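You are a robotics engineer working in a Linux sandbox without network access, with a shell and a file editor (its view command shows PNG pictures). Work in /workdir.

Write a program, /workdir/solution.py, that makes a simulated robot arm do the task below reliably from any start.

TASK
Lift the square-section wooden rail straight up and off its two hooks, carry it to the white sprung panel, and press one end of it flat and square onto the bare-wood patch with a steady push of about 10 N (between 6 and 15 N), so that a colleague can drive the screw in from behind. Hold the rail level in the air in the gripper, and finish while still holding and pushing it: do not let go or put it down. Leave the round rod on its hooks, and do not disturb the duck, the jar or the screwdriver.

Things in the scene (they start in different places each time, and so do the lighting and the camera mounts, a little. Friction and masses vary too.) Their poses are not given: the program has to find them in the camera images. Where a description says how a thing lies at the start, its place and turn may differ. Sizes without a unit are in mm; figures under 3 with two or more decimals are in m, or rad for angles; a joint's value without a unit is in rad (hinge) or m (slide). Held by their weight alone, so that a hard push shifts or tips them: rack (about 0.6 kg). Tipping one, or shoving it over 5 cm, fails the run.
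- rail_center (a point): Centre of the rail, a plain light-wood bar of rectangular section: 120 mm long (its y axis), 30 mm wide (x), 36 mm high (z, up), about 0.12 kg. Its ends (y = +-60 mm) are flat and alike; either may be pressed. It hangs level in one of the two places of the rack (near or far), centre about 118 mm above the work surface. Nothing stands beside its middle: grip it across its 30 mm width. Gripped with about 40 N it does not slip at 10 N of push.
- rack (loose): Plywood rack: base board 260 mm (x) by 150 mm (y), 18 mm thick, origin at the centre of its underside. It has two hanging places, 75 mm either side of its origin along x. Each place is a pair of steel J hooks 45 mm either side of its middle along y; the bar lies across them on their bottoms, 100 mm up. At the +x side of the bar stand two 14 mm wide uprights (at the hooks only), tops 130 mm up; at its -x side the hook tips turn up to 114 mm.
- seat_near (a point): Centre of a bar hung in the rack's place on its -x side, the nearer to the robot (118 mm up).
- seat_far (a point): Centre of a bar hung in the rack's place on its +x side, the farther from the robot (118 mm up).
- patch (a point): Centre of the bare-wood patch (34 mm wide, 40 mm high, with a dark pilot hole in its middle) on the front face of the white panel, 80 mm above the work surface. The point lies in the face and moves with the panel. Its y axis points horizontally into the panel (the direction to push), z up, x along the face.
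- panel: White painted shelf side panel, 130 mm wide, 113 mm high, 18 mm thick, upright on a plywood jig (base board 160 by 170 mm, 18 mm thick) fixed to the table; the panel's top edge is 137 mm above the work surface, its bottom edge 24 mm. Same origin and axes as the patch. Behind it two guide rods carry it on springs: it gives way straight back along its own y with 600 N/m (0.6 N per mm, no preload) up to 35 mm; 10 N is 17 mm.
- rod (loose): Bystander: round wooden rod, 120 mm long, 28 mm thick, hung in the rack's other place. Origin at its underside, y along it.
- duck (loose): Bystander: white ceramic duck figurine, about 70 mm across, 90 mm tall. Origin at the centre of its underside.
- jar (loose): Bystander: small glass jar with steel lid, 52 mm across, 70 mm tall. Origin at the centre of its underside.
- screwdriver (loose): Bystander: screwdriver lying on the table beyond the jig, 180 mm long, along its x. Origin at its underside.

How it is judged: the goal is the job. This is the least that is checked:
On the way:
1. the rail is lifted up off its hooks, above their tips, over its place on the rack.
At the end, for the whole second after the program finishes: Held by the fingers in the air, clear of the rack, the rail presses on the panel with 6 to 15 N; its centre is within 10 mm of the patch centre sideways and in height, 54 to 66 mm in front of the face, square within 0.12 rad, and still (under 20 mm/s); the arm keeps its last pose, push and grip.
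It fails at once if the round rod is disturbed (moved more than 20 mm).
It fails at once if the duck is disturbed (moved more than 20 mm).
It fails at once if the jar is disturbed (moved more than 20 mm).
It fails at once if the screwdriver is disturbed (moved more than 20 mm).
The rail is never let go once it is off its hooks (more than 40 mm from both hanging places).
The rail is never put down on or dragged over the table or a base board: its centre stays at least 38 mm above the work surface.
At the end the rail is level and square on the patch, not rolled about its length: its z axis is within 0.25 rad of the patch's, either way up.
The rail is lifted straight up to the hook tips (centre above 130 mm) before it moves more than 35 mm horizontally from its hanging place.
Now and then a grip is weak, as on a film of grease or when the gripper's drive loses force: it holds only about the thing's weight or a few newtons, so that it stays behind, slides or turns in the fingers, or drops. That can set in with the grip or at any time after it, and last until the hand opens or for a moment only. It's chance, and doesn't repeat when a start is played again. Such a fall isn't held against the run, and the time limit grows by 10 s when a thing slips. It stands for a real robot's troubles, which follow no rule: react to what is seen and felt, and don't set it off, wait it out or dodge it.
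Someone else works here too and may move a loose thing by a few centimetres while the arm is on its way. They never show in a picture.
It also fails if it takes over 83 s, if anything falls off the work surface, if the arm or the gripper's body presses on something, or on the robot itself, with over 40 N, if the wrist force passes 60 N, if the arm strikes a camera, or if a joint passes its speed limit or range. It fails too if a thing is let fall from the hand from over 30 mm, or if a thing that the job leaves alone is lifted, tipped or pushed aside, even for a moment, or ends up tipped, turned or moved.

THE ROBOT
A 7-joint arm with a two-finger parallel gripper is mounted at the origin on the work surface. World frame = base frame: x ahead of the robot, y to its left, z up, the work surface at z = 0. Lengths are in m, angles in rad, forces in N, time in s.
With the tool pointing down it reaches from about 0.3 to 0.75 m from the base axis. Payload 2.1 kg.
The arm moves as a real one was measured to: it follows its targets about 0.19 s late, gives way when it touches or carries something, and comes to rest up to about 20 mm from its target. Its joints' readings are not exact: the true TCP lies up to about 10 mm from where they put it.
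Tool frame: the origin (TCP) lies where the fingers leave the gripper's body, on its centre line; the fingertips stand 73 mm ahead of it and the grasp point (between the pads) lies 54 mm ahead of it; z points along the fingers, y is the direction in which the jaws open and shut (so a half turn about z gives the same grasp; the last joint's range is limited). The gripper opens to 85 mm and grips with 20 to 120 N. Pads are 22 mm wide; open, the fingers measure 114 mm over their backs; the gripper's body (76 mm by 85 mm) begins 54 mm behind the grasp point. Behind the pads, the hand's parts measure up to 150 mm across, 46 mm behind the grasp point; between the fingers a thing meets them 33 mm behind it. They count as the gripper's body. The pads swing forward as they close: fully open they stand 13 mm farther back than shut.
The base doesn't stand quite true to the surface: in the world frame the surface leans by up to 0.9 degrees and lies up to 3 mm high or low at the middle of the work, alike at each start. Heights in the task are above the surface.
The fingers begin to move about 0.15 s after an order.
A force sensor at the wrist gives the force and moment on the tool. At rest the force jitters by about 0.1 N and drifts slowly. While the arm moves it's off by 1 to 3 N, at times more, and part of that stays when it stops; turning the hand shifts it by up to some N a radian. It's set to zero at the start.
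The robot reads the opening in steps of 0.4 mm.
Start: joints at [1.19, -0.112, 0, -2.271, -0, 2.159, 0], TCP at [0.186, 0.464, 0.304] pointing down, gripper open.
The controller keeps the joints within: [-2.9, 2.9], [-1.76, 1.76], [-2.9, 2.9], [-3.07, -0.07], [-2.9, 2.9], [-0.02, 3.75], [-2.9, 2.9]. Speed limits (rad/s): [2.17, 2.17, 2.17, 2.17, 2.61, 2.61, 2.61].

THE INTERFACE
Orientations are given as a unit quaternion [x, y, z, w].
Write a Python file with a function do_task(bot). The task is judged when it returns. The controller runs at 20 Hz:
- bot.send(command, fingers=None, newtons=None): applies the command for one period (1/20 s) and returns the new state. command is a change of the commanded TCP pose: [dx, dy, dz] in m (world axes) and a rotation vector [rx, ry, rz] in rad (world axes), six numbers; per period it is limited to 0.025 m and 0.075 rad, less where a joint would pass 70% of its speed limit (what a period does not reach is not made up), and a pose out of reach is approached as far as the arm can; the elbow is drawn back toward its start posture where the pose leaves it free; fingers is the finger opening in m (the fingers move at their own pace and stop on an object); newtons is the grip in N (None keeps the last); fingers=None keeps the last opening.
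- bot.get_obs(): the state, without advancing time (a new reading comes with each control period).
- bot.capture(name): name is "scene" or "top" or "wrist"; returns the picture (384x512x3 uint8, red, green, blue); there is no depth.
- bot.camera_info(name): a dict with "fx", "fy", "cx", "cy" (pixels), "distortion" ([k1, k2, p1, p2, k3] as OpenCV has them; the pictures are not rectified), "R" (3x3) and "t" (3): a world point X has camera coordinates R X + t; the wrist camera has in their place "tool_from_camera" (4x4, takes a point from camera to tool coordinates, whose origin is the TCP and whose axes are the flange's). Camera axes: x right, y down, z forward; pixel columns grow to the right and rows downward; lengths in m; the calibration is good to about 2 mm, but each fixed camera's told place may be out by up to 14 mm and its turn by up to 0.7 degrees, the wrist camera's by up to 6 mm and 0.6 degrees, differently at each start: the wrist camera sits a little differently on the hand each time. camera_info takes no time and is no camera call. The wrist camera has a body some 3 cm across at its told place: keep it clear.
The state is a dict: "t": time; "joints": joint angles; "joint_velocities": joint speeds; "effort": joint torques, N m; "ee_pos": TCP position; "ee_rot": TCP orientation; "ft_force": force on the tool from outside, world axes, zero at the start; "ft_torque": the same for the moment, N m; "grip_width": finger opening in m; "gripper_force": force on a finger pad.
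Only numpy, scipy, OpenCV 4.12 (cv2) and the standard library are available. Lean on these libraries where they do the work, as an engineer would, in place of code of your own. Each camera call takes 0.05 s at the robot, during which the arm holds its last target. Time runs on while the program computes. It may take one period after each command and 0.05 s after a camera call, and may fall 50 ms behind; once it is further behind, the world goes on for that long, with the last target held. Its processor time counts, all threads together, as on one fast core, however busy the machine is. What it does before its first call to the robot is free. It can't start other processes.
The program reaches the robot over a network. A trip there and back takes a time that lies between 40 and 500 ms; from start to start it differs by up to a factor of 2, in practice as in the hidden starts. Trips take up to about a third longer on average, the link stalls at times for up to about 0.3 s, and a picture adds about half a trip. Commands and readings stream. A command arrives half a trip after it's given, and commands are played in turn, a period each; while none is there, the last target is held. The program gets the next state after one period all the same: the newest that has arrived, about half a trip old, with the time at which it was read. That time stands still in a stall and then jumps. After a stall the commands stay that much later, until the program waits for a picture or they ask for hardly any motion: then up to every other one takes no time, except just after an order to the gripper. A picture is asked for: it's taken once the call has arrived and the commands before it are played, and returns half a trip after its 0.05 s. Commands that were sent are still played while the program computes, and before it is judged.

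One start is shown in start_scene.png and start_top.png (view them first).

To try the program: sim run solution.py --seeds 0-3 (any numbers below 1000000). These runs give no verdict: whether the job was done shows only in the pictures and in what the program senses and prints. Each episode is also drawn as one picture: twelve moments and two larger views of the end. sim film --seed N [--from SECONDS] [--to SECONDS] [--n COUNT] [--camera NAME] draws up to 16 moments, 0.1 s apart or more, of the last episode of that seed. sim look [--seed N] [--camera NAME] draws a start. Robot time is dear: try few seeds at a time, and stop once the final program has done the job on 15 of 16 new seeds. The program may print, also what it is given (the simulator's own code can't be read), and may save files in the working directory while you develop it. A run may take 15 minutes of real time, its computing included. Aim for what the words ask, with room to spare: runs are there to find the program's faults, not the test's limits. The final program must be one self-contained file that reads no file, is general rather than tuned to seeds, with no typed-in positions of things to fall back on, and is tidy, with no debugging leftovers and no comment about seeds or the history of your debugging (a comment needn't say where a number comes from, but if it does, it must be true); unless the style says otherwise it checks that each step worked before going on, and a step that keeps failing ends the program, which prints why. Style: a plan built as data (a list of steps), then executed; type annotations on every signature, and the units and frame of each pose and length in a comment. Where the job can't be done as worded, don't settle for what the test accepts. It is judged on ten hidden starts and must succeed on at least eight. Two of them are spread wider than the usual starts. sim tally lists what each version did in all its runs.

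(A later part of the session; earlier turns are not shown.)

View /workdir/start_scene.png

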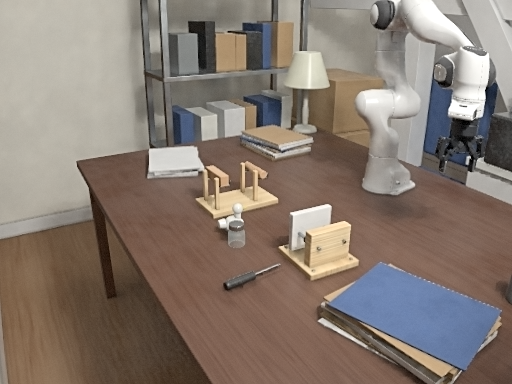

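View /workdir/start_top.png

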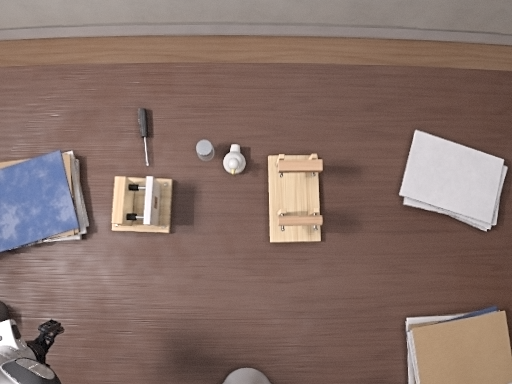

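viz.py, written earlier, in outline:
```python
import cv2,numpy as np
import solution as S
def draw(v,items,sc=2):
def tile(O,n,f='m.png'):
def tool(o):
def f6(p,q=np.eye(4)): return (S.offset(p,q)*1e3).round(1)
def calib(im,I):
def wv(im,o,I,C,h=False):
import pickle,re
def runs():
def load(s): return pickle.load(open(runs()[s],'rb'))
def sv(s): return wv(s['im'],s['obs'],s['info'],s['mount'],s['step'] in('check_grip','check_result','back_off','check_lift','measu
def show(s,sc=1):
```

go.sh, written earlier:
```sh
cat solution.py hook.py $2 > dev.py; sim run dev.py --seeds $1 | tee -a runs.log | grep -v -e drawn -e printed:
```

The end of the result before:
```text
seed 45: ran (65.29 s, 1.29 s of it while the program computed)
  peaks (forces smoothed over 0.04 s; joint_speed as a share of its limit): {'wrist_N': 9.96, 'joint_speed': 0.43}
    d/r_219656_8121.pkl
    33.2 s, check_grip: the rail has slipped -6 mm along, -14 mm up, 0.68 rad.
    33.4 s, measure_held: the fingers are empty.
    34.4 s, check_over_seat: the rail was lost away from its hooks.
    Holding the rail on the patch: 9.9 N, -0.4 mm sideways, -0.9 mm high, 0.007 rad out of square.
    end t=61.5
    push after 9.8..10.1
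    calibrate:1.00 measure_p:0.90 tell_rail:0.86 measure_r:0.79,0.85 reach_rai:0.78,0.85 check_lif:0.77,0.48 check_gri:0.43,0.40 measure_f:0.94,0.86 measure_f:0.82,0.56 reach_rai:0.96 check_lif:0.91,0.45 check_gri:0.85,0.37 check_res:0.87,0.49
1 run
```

```bash
cd /workdir; python3 - <<'E'
import ast,re
s=open('solution.py').read();T=ast.parse(s)
for n in ast.walk(T):
    if isinstance(n,ast.FunctionDef) and (n.returns is None or any(a.annotation is None and a.arg!='self' for a in n.args.args)): print('ann',n.name)
    nm=getattr(n,'name',None) or (n.id if isinstance(n,ast.Name) and isinstance(n.ctx,ast.Store) else None)
    if nm and len(re.findall(r'\b'+re.escape(nm)+r'\b',s))<2: print('unused',nm)
print(max(map(len,s.splitlines())),len(s.splitlines()))
E
sed -n '1,/^# -* arm/p' solution.py | sed -n '1,30p;118,200p'; sim run solution.py --seeds 1000-1007
```

```text
unused do_task
unused annotations
unused numpy
117 988
"""Lift the square rail off its hooks and press one end onto the patch of the sprung panel.

The top camera finds the rack and the jig roughly. The wrist camera, calibrated on the finger pads,
measures the panel and the rail by fitting their edges. The push is regulated on the wrist force.
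The job is the list PLAN at the end of the file; a step that finds a fault names its remedy.

Units are m, rad, N and s unless a comment says px. A Pose is a 4x4 matrix that takes points from a
thing's own frame to the world frame, unless its comment names another frame.
"""
from __future__ import annotations

import itertools
from collections import Counter, deque
from typing import Any, Callable, NamedTuple, Sequence

import cv2
import numpy as np
from scipy.ndimage import gaussian_filter1d, maximum_filter1d, uniform_filter
from scipy.optimize import least_squares
from scipy.spatial.transform import Rotation

Array = np.ndarray
Pose = np.ndarray


# ---------------------------------------------------------------- geometry

def pose(x: float = 0.0, y: float = 0.0, z: float = 0.0,
         rx: float = 0.0, ry: float = 0.0, rz: float = 0.0) -> Pose:
    """Pose from a shift (m) and a rotation vector (rad), both in the parent frame."""
        arc = self.centre + self.radius * np.c_[np.cos(angles), np.zeros(5), np.sin(angles)]
        rims = np.array([arc + (0, y, 0) for y in (-self.half_length, self.half_length)])
        return [rims[:, 0], rims[:, -1]] + [rim[i:i + 2] for rim in rims for i in range(4)]

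    def hides(self, eye: Array, points: Array) -> Array:
        return np.zeros(len(points), bool)


Shape = Sequence[Box | Cylinder]

# Shapes, in m, each in the frame that the task gives the thing; the rod's is that of its seat.
RAIL_WIDTH, RAIL_LENGTH, RAIL_HEIGHT = 0.030, 0.120, 0.036
RAIL = [Box((-0.015, -0.060, -0.018), (0.015, 0.060, 0.018))]
ROD = [Cylinder((0.0, 0.0, -0.004), 0.014, 0.060)]
SEATS = [pose(x=-0.075, z=0.118), pose(x=0.075, z=0.118)]  # a hung rail, rack frame
RACK_BOARD, JIG_BOARD = (0.260, 0.150), (0.170, 0.160)
BOARD_TOP = 0.018  # m above the work surface, for the rack and the jig
RACK_BASE = Box((-0.130, -0.075, 0.0), (0.130, 0.075, BOARD_TOP))
UPRIGHTS = [Box((x + 0.018, y - 0.007, BOARD_TOP), (x + 0.032, y + 0.007, 0.130))
            for x in (-0.075, 0.075) for y in (-0.045, 0.045)]
BARS = [Cover((x - 0.017, -0.064, 0.100), (x + 0.015, 0.064, 0.135)) for x in (-0.075, 0.075)]
HOOKS = [Cover((x - 0.032, -0.049, 0.092), (x + 0.018, 0.049, 0.114)) for x in (-0.075, 0.075)]
RACK = [RACK_BASE, *UPRIGHTS, *BARS]
PANEL = [Box((-0.065, 0.0, -0.056), (0.065, 0.018, 0.057)),
         Box((-0.017, 0.0, -0.020), (0.017, 0.0, 0.020))]
PATCH_ON_JIG = pose(y=-0.055, z=0.080)  # in the frame of the centre of the jig board's underside
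JIG = [Box((-0.080, -0.030, -0.080), (0.080, 0.140, -0.062)),  # patch frame: the board,
       Box((-0.070, 0.0, -0.062), (0.070, 0.140, 0.057))]  # and all that stands on it
PALM = Box((-0.022, -0.045, -0.012), (0.0, 0.045, -0.010))  # covers the body in the picture, tool frame
PAD_OUTLINES = [line for y in (-0.0426, 0.0426) for line in (  # open hand, tool frame
    Box((-0.009, y, 0.060), (0.009, y, 0.060)),
    Box((0.011, y, 0.043), (0.011, y, 0.058)),
    Box((-0.010, min(y, 1.15 * y), 0.060), (-0.010, max(y, 1.15 * y), 0.060)))]


def finger_blocks(opening: float) -> list[Box]:
    """Blocks (m, tool frame) that cover the fingers in the wrist picture at an opening (m)."""
    inner = opening / 2 - 0.001
    tip = 0.074 - 0.013 * (opening / 0.085) ** 2
    blocks = []
    for x, near, far, z in ((0.012, inner, inner + 0.013, tip), (0.020, inner - 0.003, 0.075, tip - 0.040)):
        blocks += [Box((-x, near, 0.0), (x, far, z)), Box((-x, -far, 0.0), (x, -near, z))]
    return blocks


# ---------------------------------------------------------------- vision

class View:
    """A rectified picture and the pose of the camera that took it."""

    def __init__(self, picture: Array, info: dict[str, Any], camera: Pose) -> None:
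        self.matrix = np.array([[info["fx"], 0, info["cx"]], [0, info["fy"], info["cy"]], [0, 0, 1]])
        self.camera = camera
        self.rgb = cv2.undistort(picture, self.matrix, np.asarray(info["distortion"]))
        # Colour counts for more than brightness: it tells one wood from another.
        self.lab = cv2.cvtColor(self.rgb, cv2.COLOR_RGB2LAB) * np.float32([1, 3, 3])
        # High on light wood; near zero on white things and on the table, lit or shaded.
        self.wood = self.rgb @ np.float32([-0.4, 1.4, -1.0])
        self.usable = np.zeros(picture.shape[:2], np.uint8)
        self.usable[4:-4, 4:-4] = 1

    def project(self, points: Array) -> Array:
        """Column and row (px) of world points (m)."""
        rays = apply(np.linalg.inv(self.camera), points) @ self.matrix.T
        return rays[..., :2] / np.maximum(rays[..., 2:], 1e-3)

    def hull(self, points: Array) -> Array:
        """Mask of the part of the picture covered by the convex hull of some world points (m)."""
        corners = cv2.convexHull(np.rint(self.project(points)).astype(np.int32))
        return cv2.fillConvexPoly(np.zeros_like(self.usable), corners, 1) > 0

    def ignore(self, blocks: Sequence[Box], place: Pose, margin: int = 0) -> None:
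        """Leave out the part of the picture covered by some blocks, and a margin (px) around it."""
        covered = np.uint8(np.any([self.hull(apply(place, block.corners())) for block in blocks], axis=0))
        self.usable[cv2.dilate(covered, None, iterations=margin) > 0] = 0

    def woodiness(self, points: Array) -> Array:
        """The wood image at a grid of world points (m)."""
        return sample(self.wood, self.project(points))


class Fit(NamedTuple):
    pose: Pose
seed 1000: ran (33.14 s, 1.48 s of it while the program computed)
  peaks (forces smoothed over 0.04 s; joint_speed as a share of its limit): {'wrist_N': 10.61, 'joint_speed': 0.38}
  printed:
    Holding the rail on the patch: 10.2 N, 0.1 mm sideways, -1.5 mm high, 0.013 rad out of square.
seed 1001: ran (37.18 s, 1.01 s of it while the program computed)
  peaks (forces smoothed over 0.04 s; joint_speed as a share of its limit): {'wrist_N': 10.19, 'joint_speed': 0.4}
  printed:
    Holding the rail on the patch: 9.9 N, 1.1 mm sideways, -0.9 mm high, 0.018 rad out of square.
seed 1002: ran (35.99 s, 1.46 s of it while the program computed)
  peaks (forces smoothed over 0.04 s; joint_speed as a share of its limit): {'wrist_N': 9.74, 'joint_speed': 0.39}
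  printed:
    Holding the rail on the patch: 9.4 N, 1.4 mm sideways, -1.2 mm high, 0.006 rad out of square.
seed 1003: ran (35.53 s, 1.91 s of it while the program computed)
  peaks (forces smoothed over 0.04 s; joint_speed as a share of its limit): {'wrist_N': 10.14, 'joint_speed': 0.46}
  printed:
    Holding the rail on the patch: 10.1 N, 0.8 mm sideways, -0.6 mm high, 0.006 rad out of square.
seed 1004: ran (40.08 s, 0.82 s of it while the program computed)
  peaks (forces smoothed over 0.04 s; joint_speed as a share of its limit): {'wrist_N': 10.17, 'joint_speed': 0.47}
  printed:
    Holding the rail on the patch: 10.0 N, 0.0 mm sideways, 0.8 mm high, 0.015 rad out of square.
seed 1005: ran (35.73 s, 0.92 s of it while the program computed)
  peaks (forces smoothed over 0.04 s; joint_speed as a share of its limit): {'wrist_N': 10.43, 'joint_speed': 0.44}
  printed:
    Holding the rail on the patch: 9.8 N, -1.4 mm sideways, 0.2 mm high, 0.029 rad out of square.
seed 1006: ran (32.67 s, 0.88 s of it while the program computed)
  peaks (forces smoothed over 0.04 s; joint_speed as a share of its limit): {'wrist_N': 9.9, 'joint_speed': 0.41}
  printed:
    Holding the rail on the patch: 9.7 N, 0.8 mm sideways, -0.9 mm high, 0.008 rad out of square.
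seed 1007: ran (37.48 s, 0.96 s of it while the program computed)
  peaks (forces smoothed over 0.04 s; joint_speed as a share of its limit): {'wrist_N': 10.03, 'joint_speed': 0.46}
  printed:
    Holding the rail on the patch: 9.7 N, -0.3 mm sideways, 1.1 mm high, 0.009 rad out of square.
seed 1000 drawn, picture: /workdir/pics/film_35_1000.png
seed 1001 drawn, picture: /workdir/pics/film_35_1001.png
seed 1002 drawn, picture: /workdir/pics/film_35_1002.png
seed 1003 drawn, picture: /workdir/pics/film_35_1003.png
seed 1004 drawn, picture: /workdir/pics/film_35_1004.png
seed 1005 drawn, picture: /workdir/pics/film_35_1005.png
seed 1006 drawn, picture: /workdir/pics/film_35_1006.png
seed 1007 drawn, picture: /workdir/pics/film_35_1007.png
8 run
```

```bash
cd /workdir; sim run solution.py --seeds 1008-1015 | grep -v -e drawn -e printed:; python3 -c "
from viz import *;import glob
O=[cv2.resize(cv2.imread(glob.glob(f'pics/film_*_{k}.png')[0])[675:],None,fx=.55,fy=.55,interpolation=cv2.INTER_AREA) for k in range(1000,1016)];tile(O,3)"
```

View /workdir/m.png

```text
seed 1008: ran (33.29 s, 0.96 s of it while the program computed)
  peaks (forces smoothed over 0.04 s; joint_speed as a share of its limit): {'wrist_N': 10.45, 'joint_speed': 0.44}
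    Holding the rail on the patch: 9.7 N, -1.0 mm sideways, 1.5 mm high, 0.007 rad out of square.
seed 1009: ran (35.42 s, 1.05 s of it while the program computed)
  peaks (forces smoothed over 0.04 s; joint_speed as a share of its limit): {'wrist_N': 9.87, 'joint_speed': 0.51}
    Holding the rail on the patch: 9.7 N, -0.1 mm sideways, -0.1 mm high, 0.014 rad out of square.
seed 1010: ran (36.52 s, 0.92 s of it while the program computed)
  peaks (forces smoothed over 0.04 s; joint_speed as a share of its limit): {'wrist_N': 10.6, 'joint_speed': 0.49}
    Holding the rail on the patch: 10.1 N, 0.2 mm sideways, -0.6 mm high, 0.018 rad out of square.
seed 1011: ran (39.67 s, 0.95 s of it while the program computed)
  peaks (forces smoothed over 0.04 s; joint_speed as a share of its limit): {'wrist_N': 10.96, 'joint_speed': 0.38}
    Holding the rail on the patch: 10.7 N, 2.4 mm sideways, -1.1 mm high, 0.005 rad out of square.
seed 1012: ran (38.03 s, 0.82 s of it while the program computed)
  peaks (forces smoothed over 0.04 s; joint_speed as a share of its limit): {'wrist_N': 9.63, 'joint_speed': 0.42}
    Holding the rail on the patch: 9.5 N, -1.7 mm sideways, -0.8 mm high, 0.017 rad out of square.
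seed 1013: ran (39.43 s, 1.02 s of it while the program computed)
  peaks (forces smoothed over 0.04 s; joint_speed as a share of its limit): {'wrist_N': 10.34, 'joint_speed': 0.45}
    Holding the rail on the patch: 10.2 N, -0.2 mm sideways, -1.4 mm high, 0.012 rad out of square.
seed 1014: ran (33.86 s, 0.88 s of it while the program computed)
  peaks (forces smoothed over 0.04 s; joint_speed as a share of its limit): {'wrist_N': 9.6, 'joint_speed': 0.49}
    Holding the rail on the patch: 9.5 N, -0.1 mm sideways, -1.8 mm high, 0.010 rad out of square.
seed 1015: ran (35.18 s, 0.92 s of it while the program computed)
  peaks (forces smoothed over 0.04 s; joint_speed as a share of its limit): {'wrist_N': 10.24, 'joint_speed': 0.43}
    Holding the rail on the patch: 10.2 N, -0.3 mm sideways, -1.0 mm high, 0.008 rad out of square.
8 run
```

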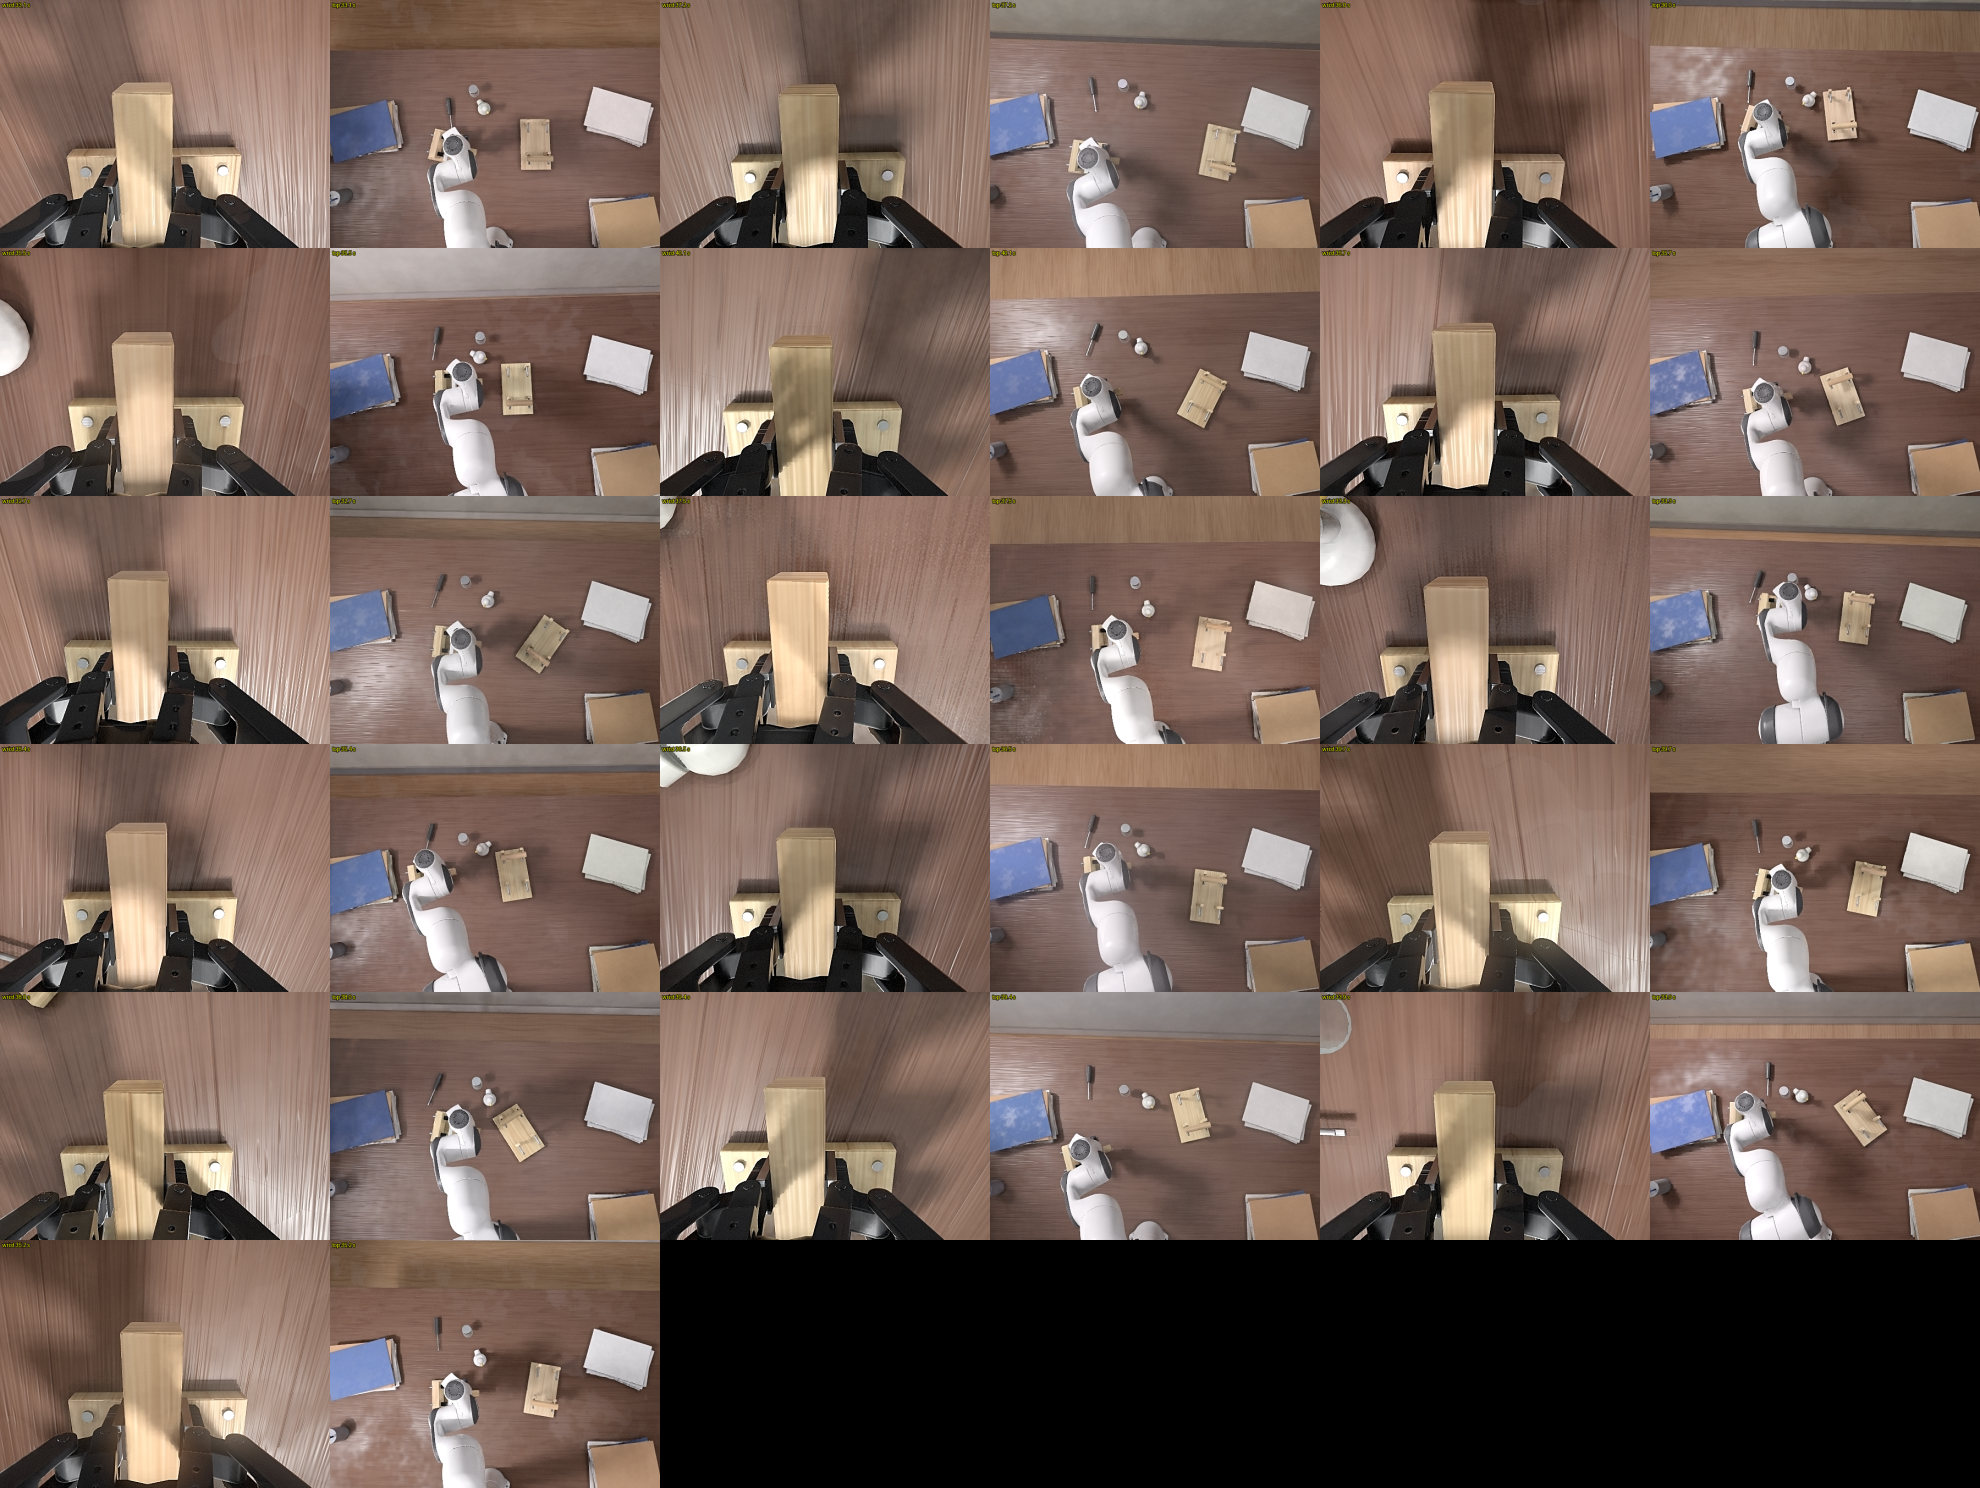

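```bash
cd /workdir; for s in $(seq 1000 1015); do sim film --seed $s --n 2 --camera top; done | sed 's/picture: //' > fl.txt; python3 -c "
from viz import *
O=[]
for f in open('fl.txt').read().split():
    i=cv2.imread(f);h=i.shape[0];w=h*4//3;a,b=[cv2.cvtColor(x,6) for x in (i[:,:w],i[:,w:2*w])];O.append(cv2.resize(np.dstack([a,b,a])[int(h*.2):int(h*.8),int(w*.2):int(w*.8)],(480,360)))
print(i.shape);tile(O,4)"; sim tally; mkdir -p dev; mv t[0-9]*.py inj_*.py hook.py dev.py ed.py viz.py plot.py probe.py go.sh runs.log fl.txt w.png d dev/; rm -rf __pycache__; ls
```

View /workdir/m.png

```text
(450, 1200, 3)
versions 1-2: 4 runs
version 3, dev.py: 3 runs, on seeds 0-1,7; peak wrist force 16 N, highest fall 0 mm, largest shift of a thing to be left alone 6 mm
version 4, dev.py: 8 runs, on seeds 10-17; peak wrist force 10 N, highest fall 0 mm, largest shift of a thing to be left alone 2 mm
version 5, dev.py: 4 runs, on seeds 18,37,58,70; peak wrist force 20 N, highest fall 0 mm, largest shift of a thing to be left alone 1 mm
version 6, dev.py: 1 runs, on seeds 57; peak wrist force 10 N, highest fall 0 mm, largest shift of a thing to be left alone 4 mm
version 7, dev.py: 1 runs, on seeds 50; peak wrist force 10 N, highest fall 110 mm, largest shift of a thing to be left alone 0 mm
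version 8, dev.py: 1 runs, on seeds 58; peak wrist force 10 N, highest fall 0 mm, largest shift of a thing to be left alone 0 mm
version 9, dev.py: 1 runs, on seeds 46; peak wrist force 0 N, highest fall 0 mm, largest shift of a thing to be left alone 0 mm
version 10, dev.py: 1 runs, on seeds 45; peak wrist force 0 N, highest fall 0 mm, largest shift of a thing to be left alone 0 mm
version 11, dev.py: 1 runs, on seeds 46; peak wrist force 10 N, highest fall 0 mm, largest shift of a thing to be left alone 2 mm
version 12, dev.py: 1 runs, on seeds 45; peak wrist force 1 N, highest fall 0 mm, largest shift of a thing to be left alone 0 mm
version 13, dev.py: 1 runs, on seeds 45; peak wrist force 10 N, highest fall 31 mm, largest shift of a thing to be left alone 0 mm
version 14, solution.py as it stands: 16 runs, on seeds 1000-1015; peak wrist force 11 N, highest fall 0 mm, largest shift of a thing to be left alone 1 mm
dev
m.png
pics
solution.py
start_scene.png
start_top.png
```

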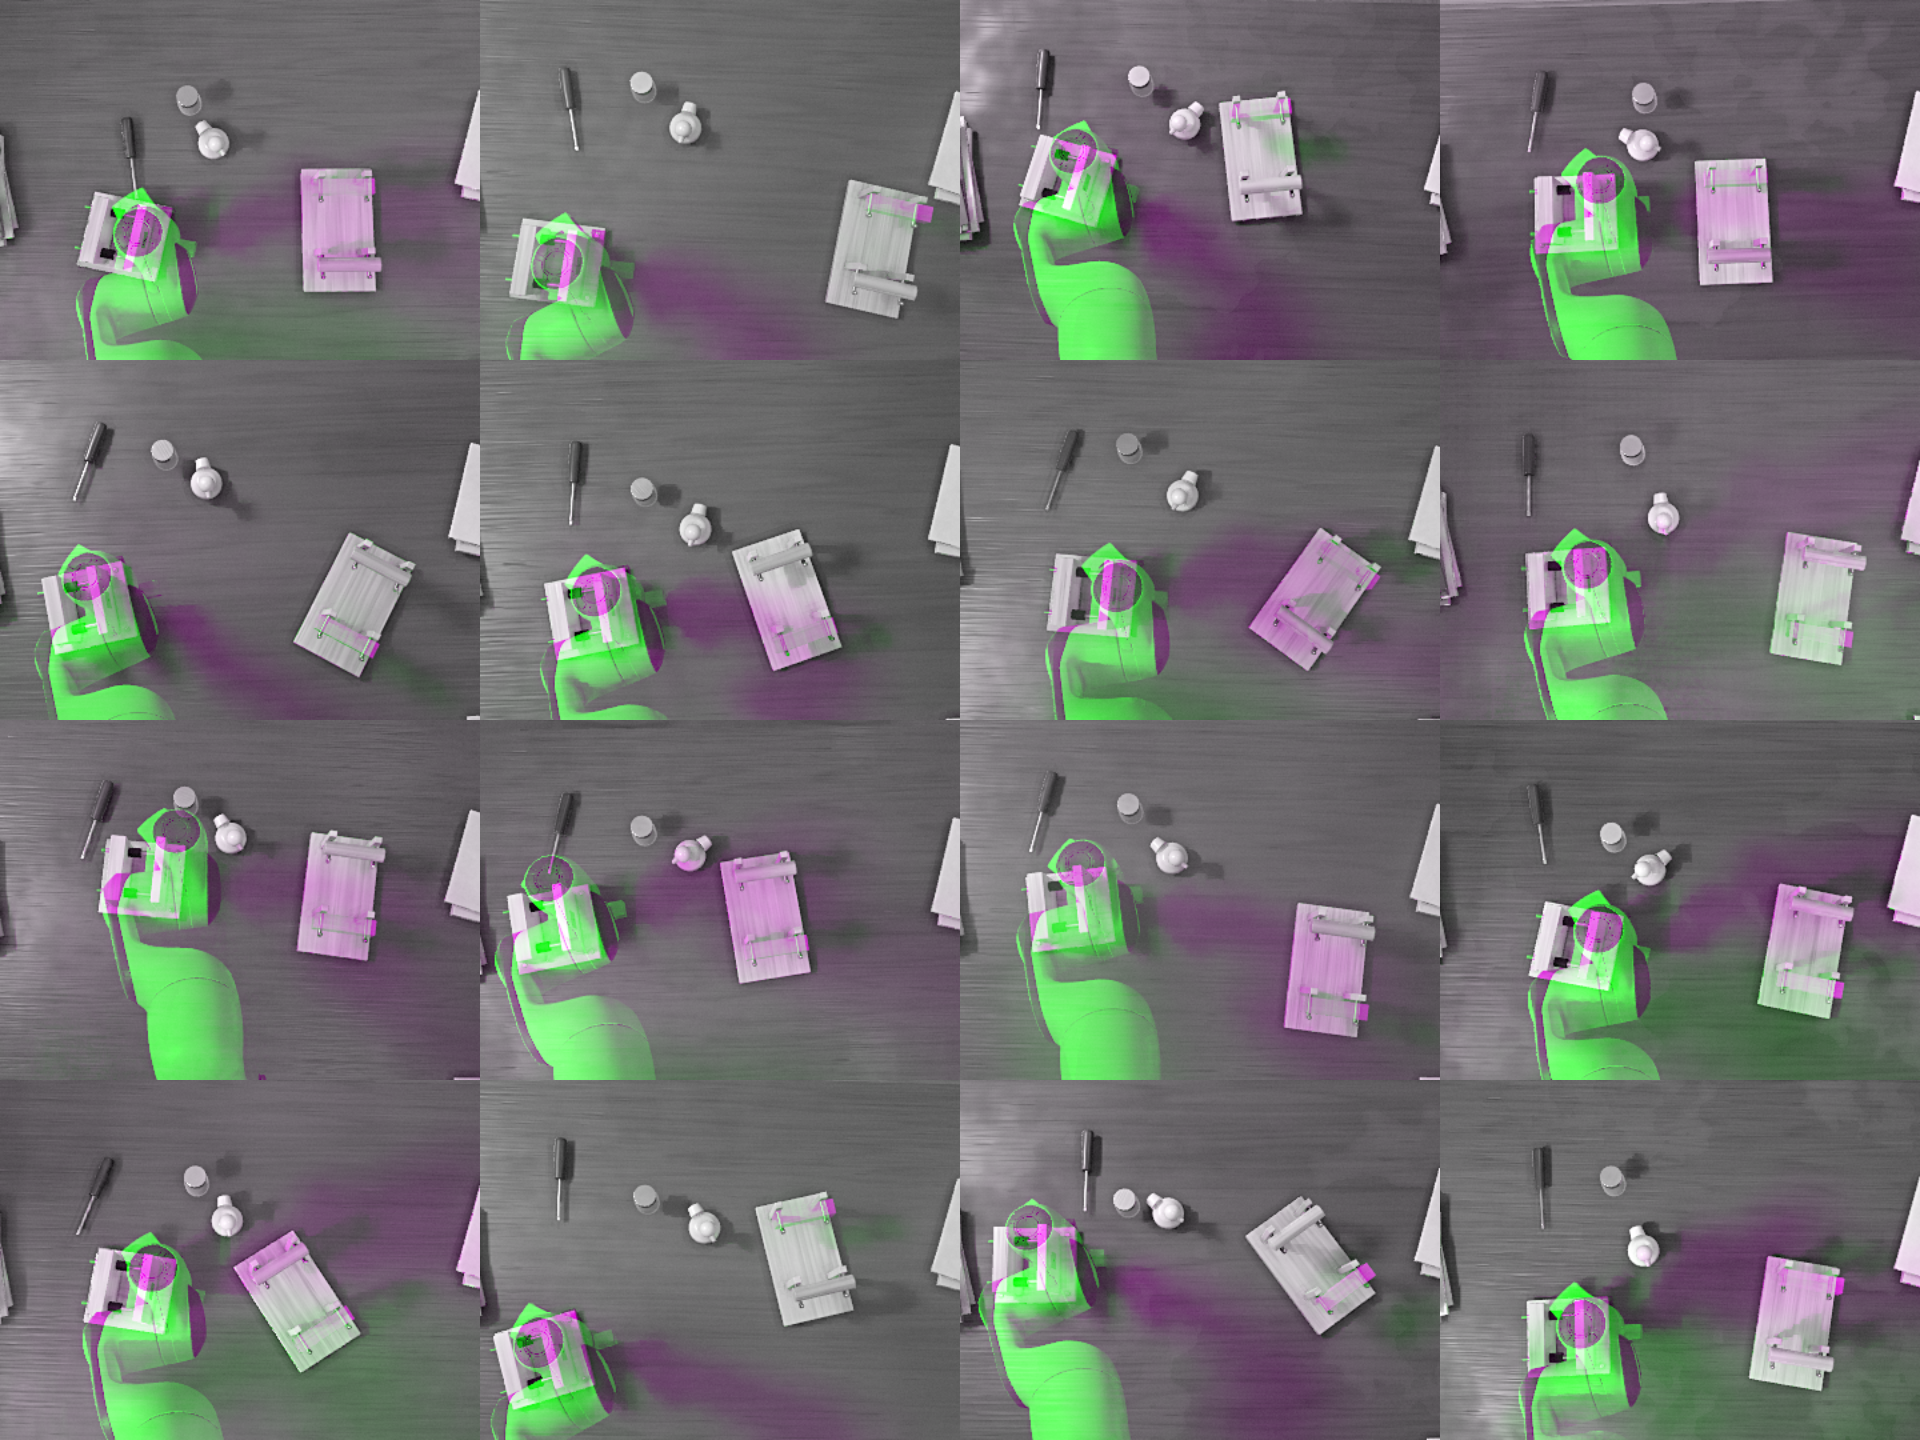

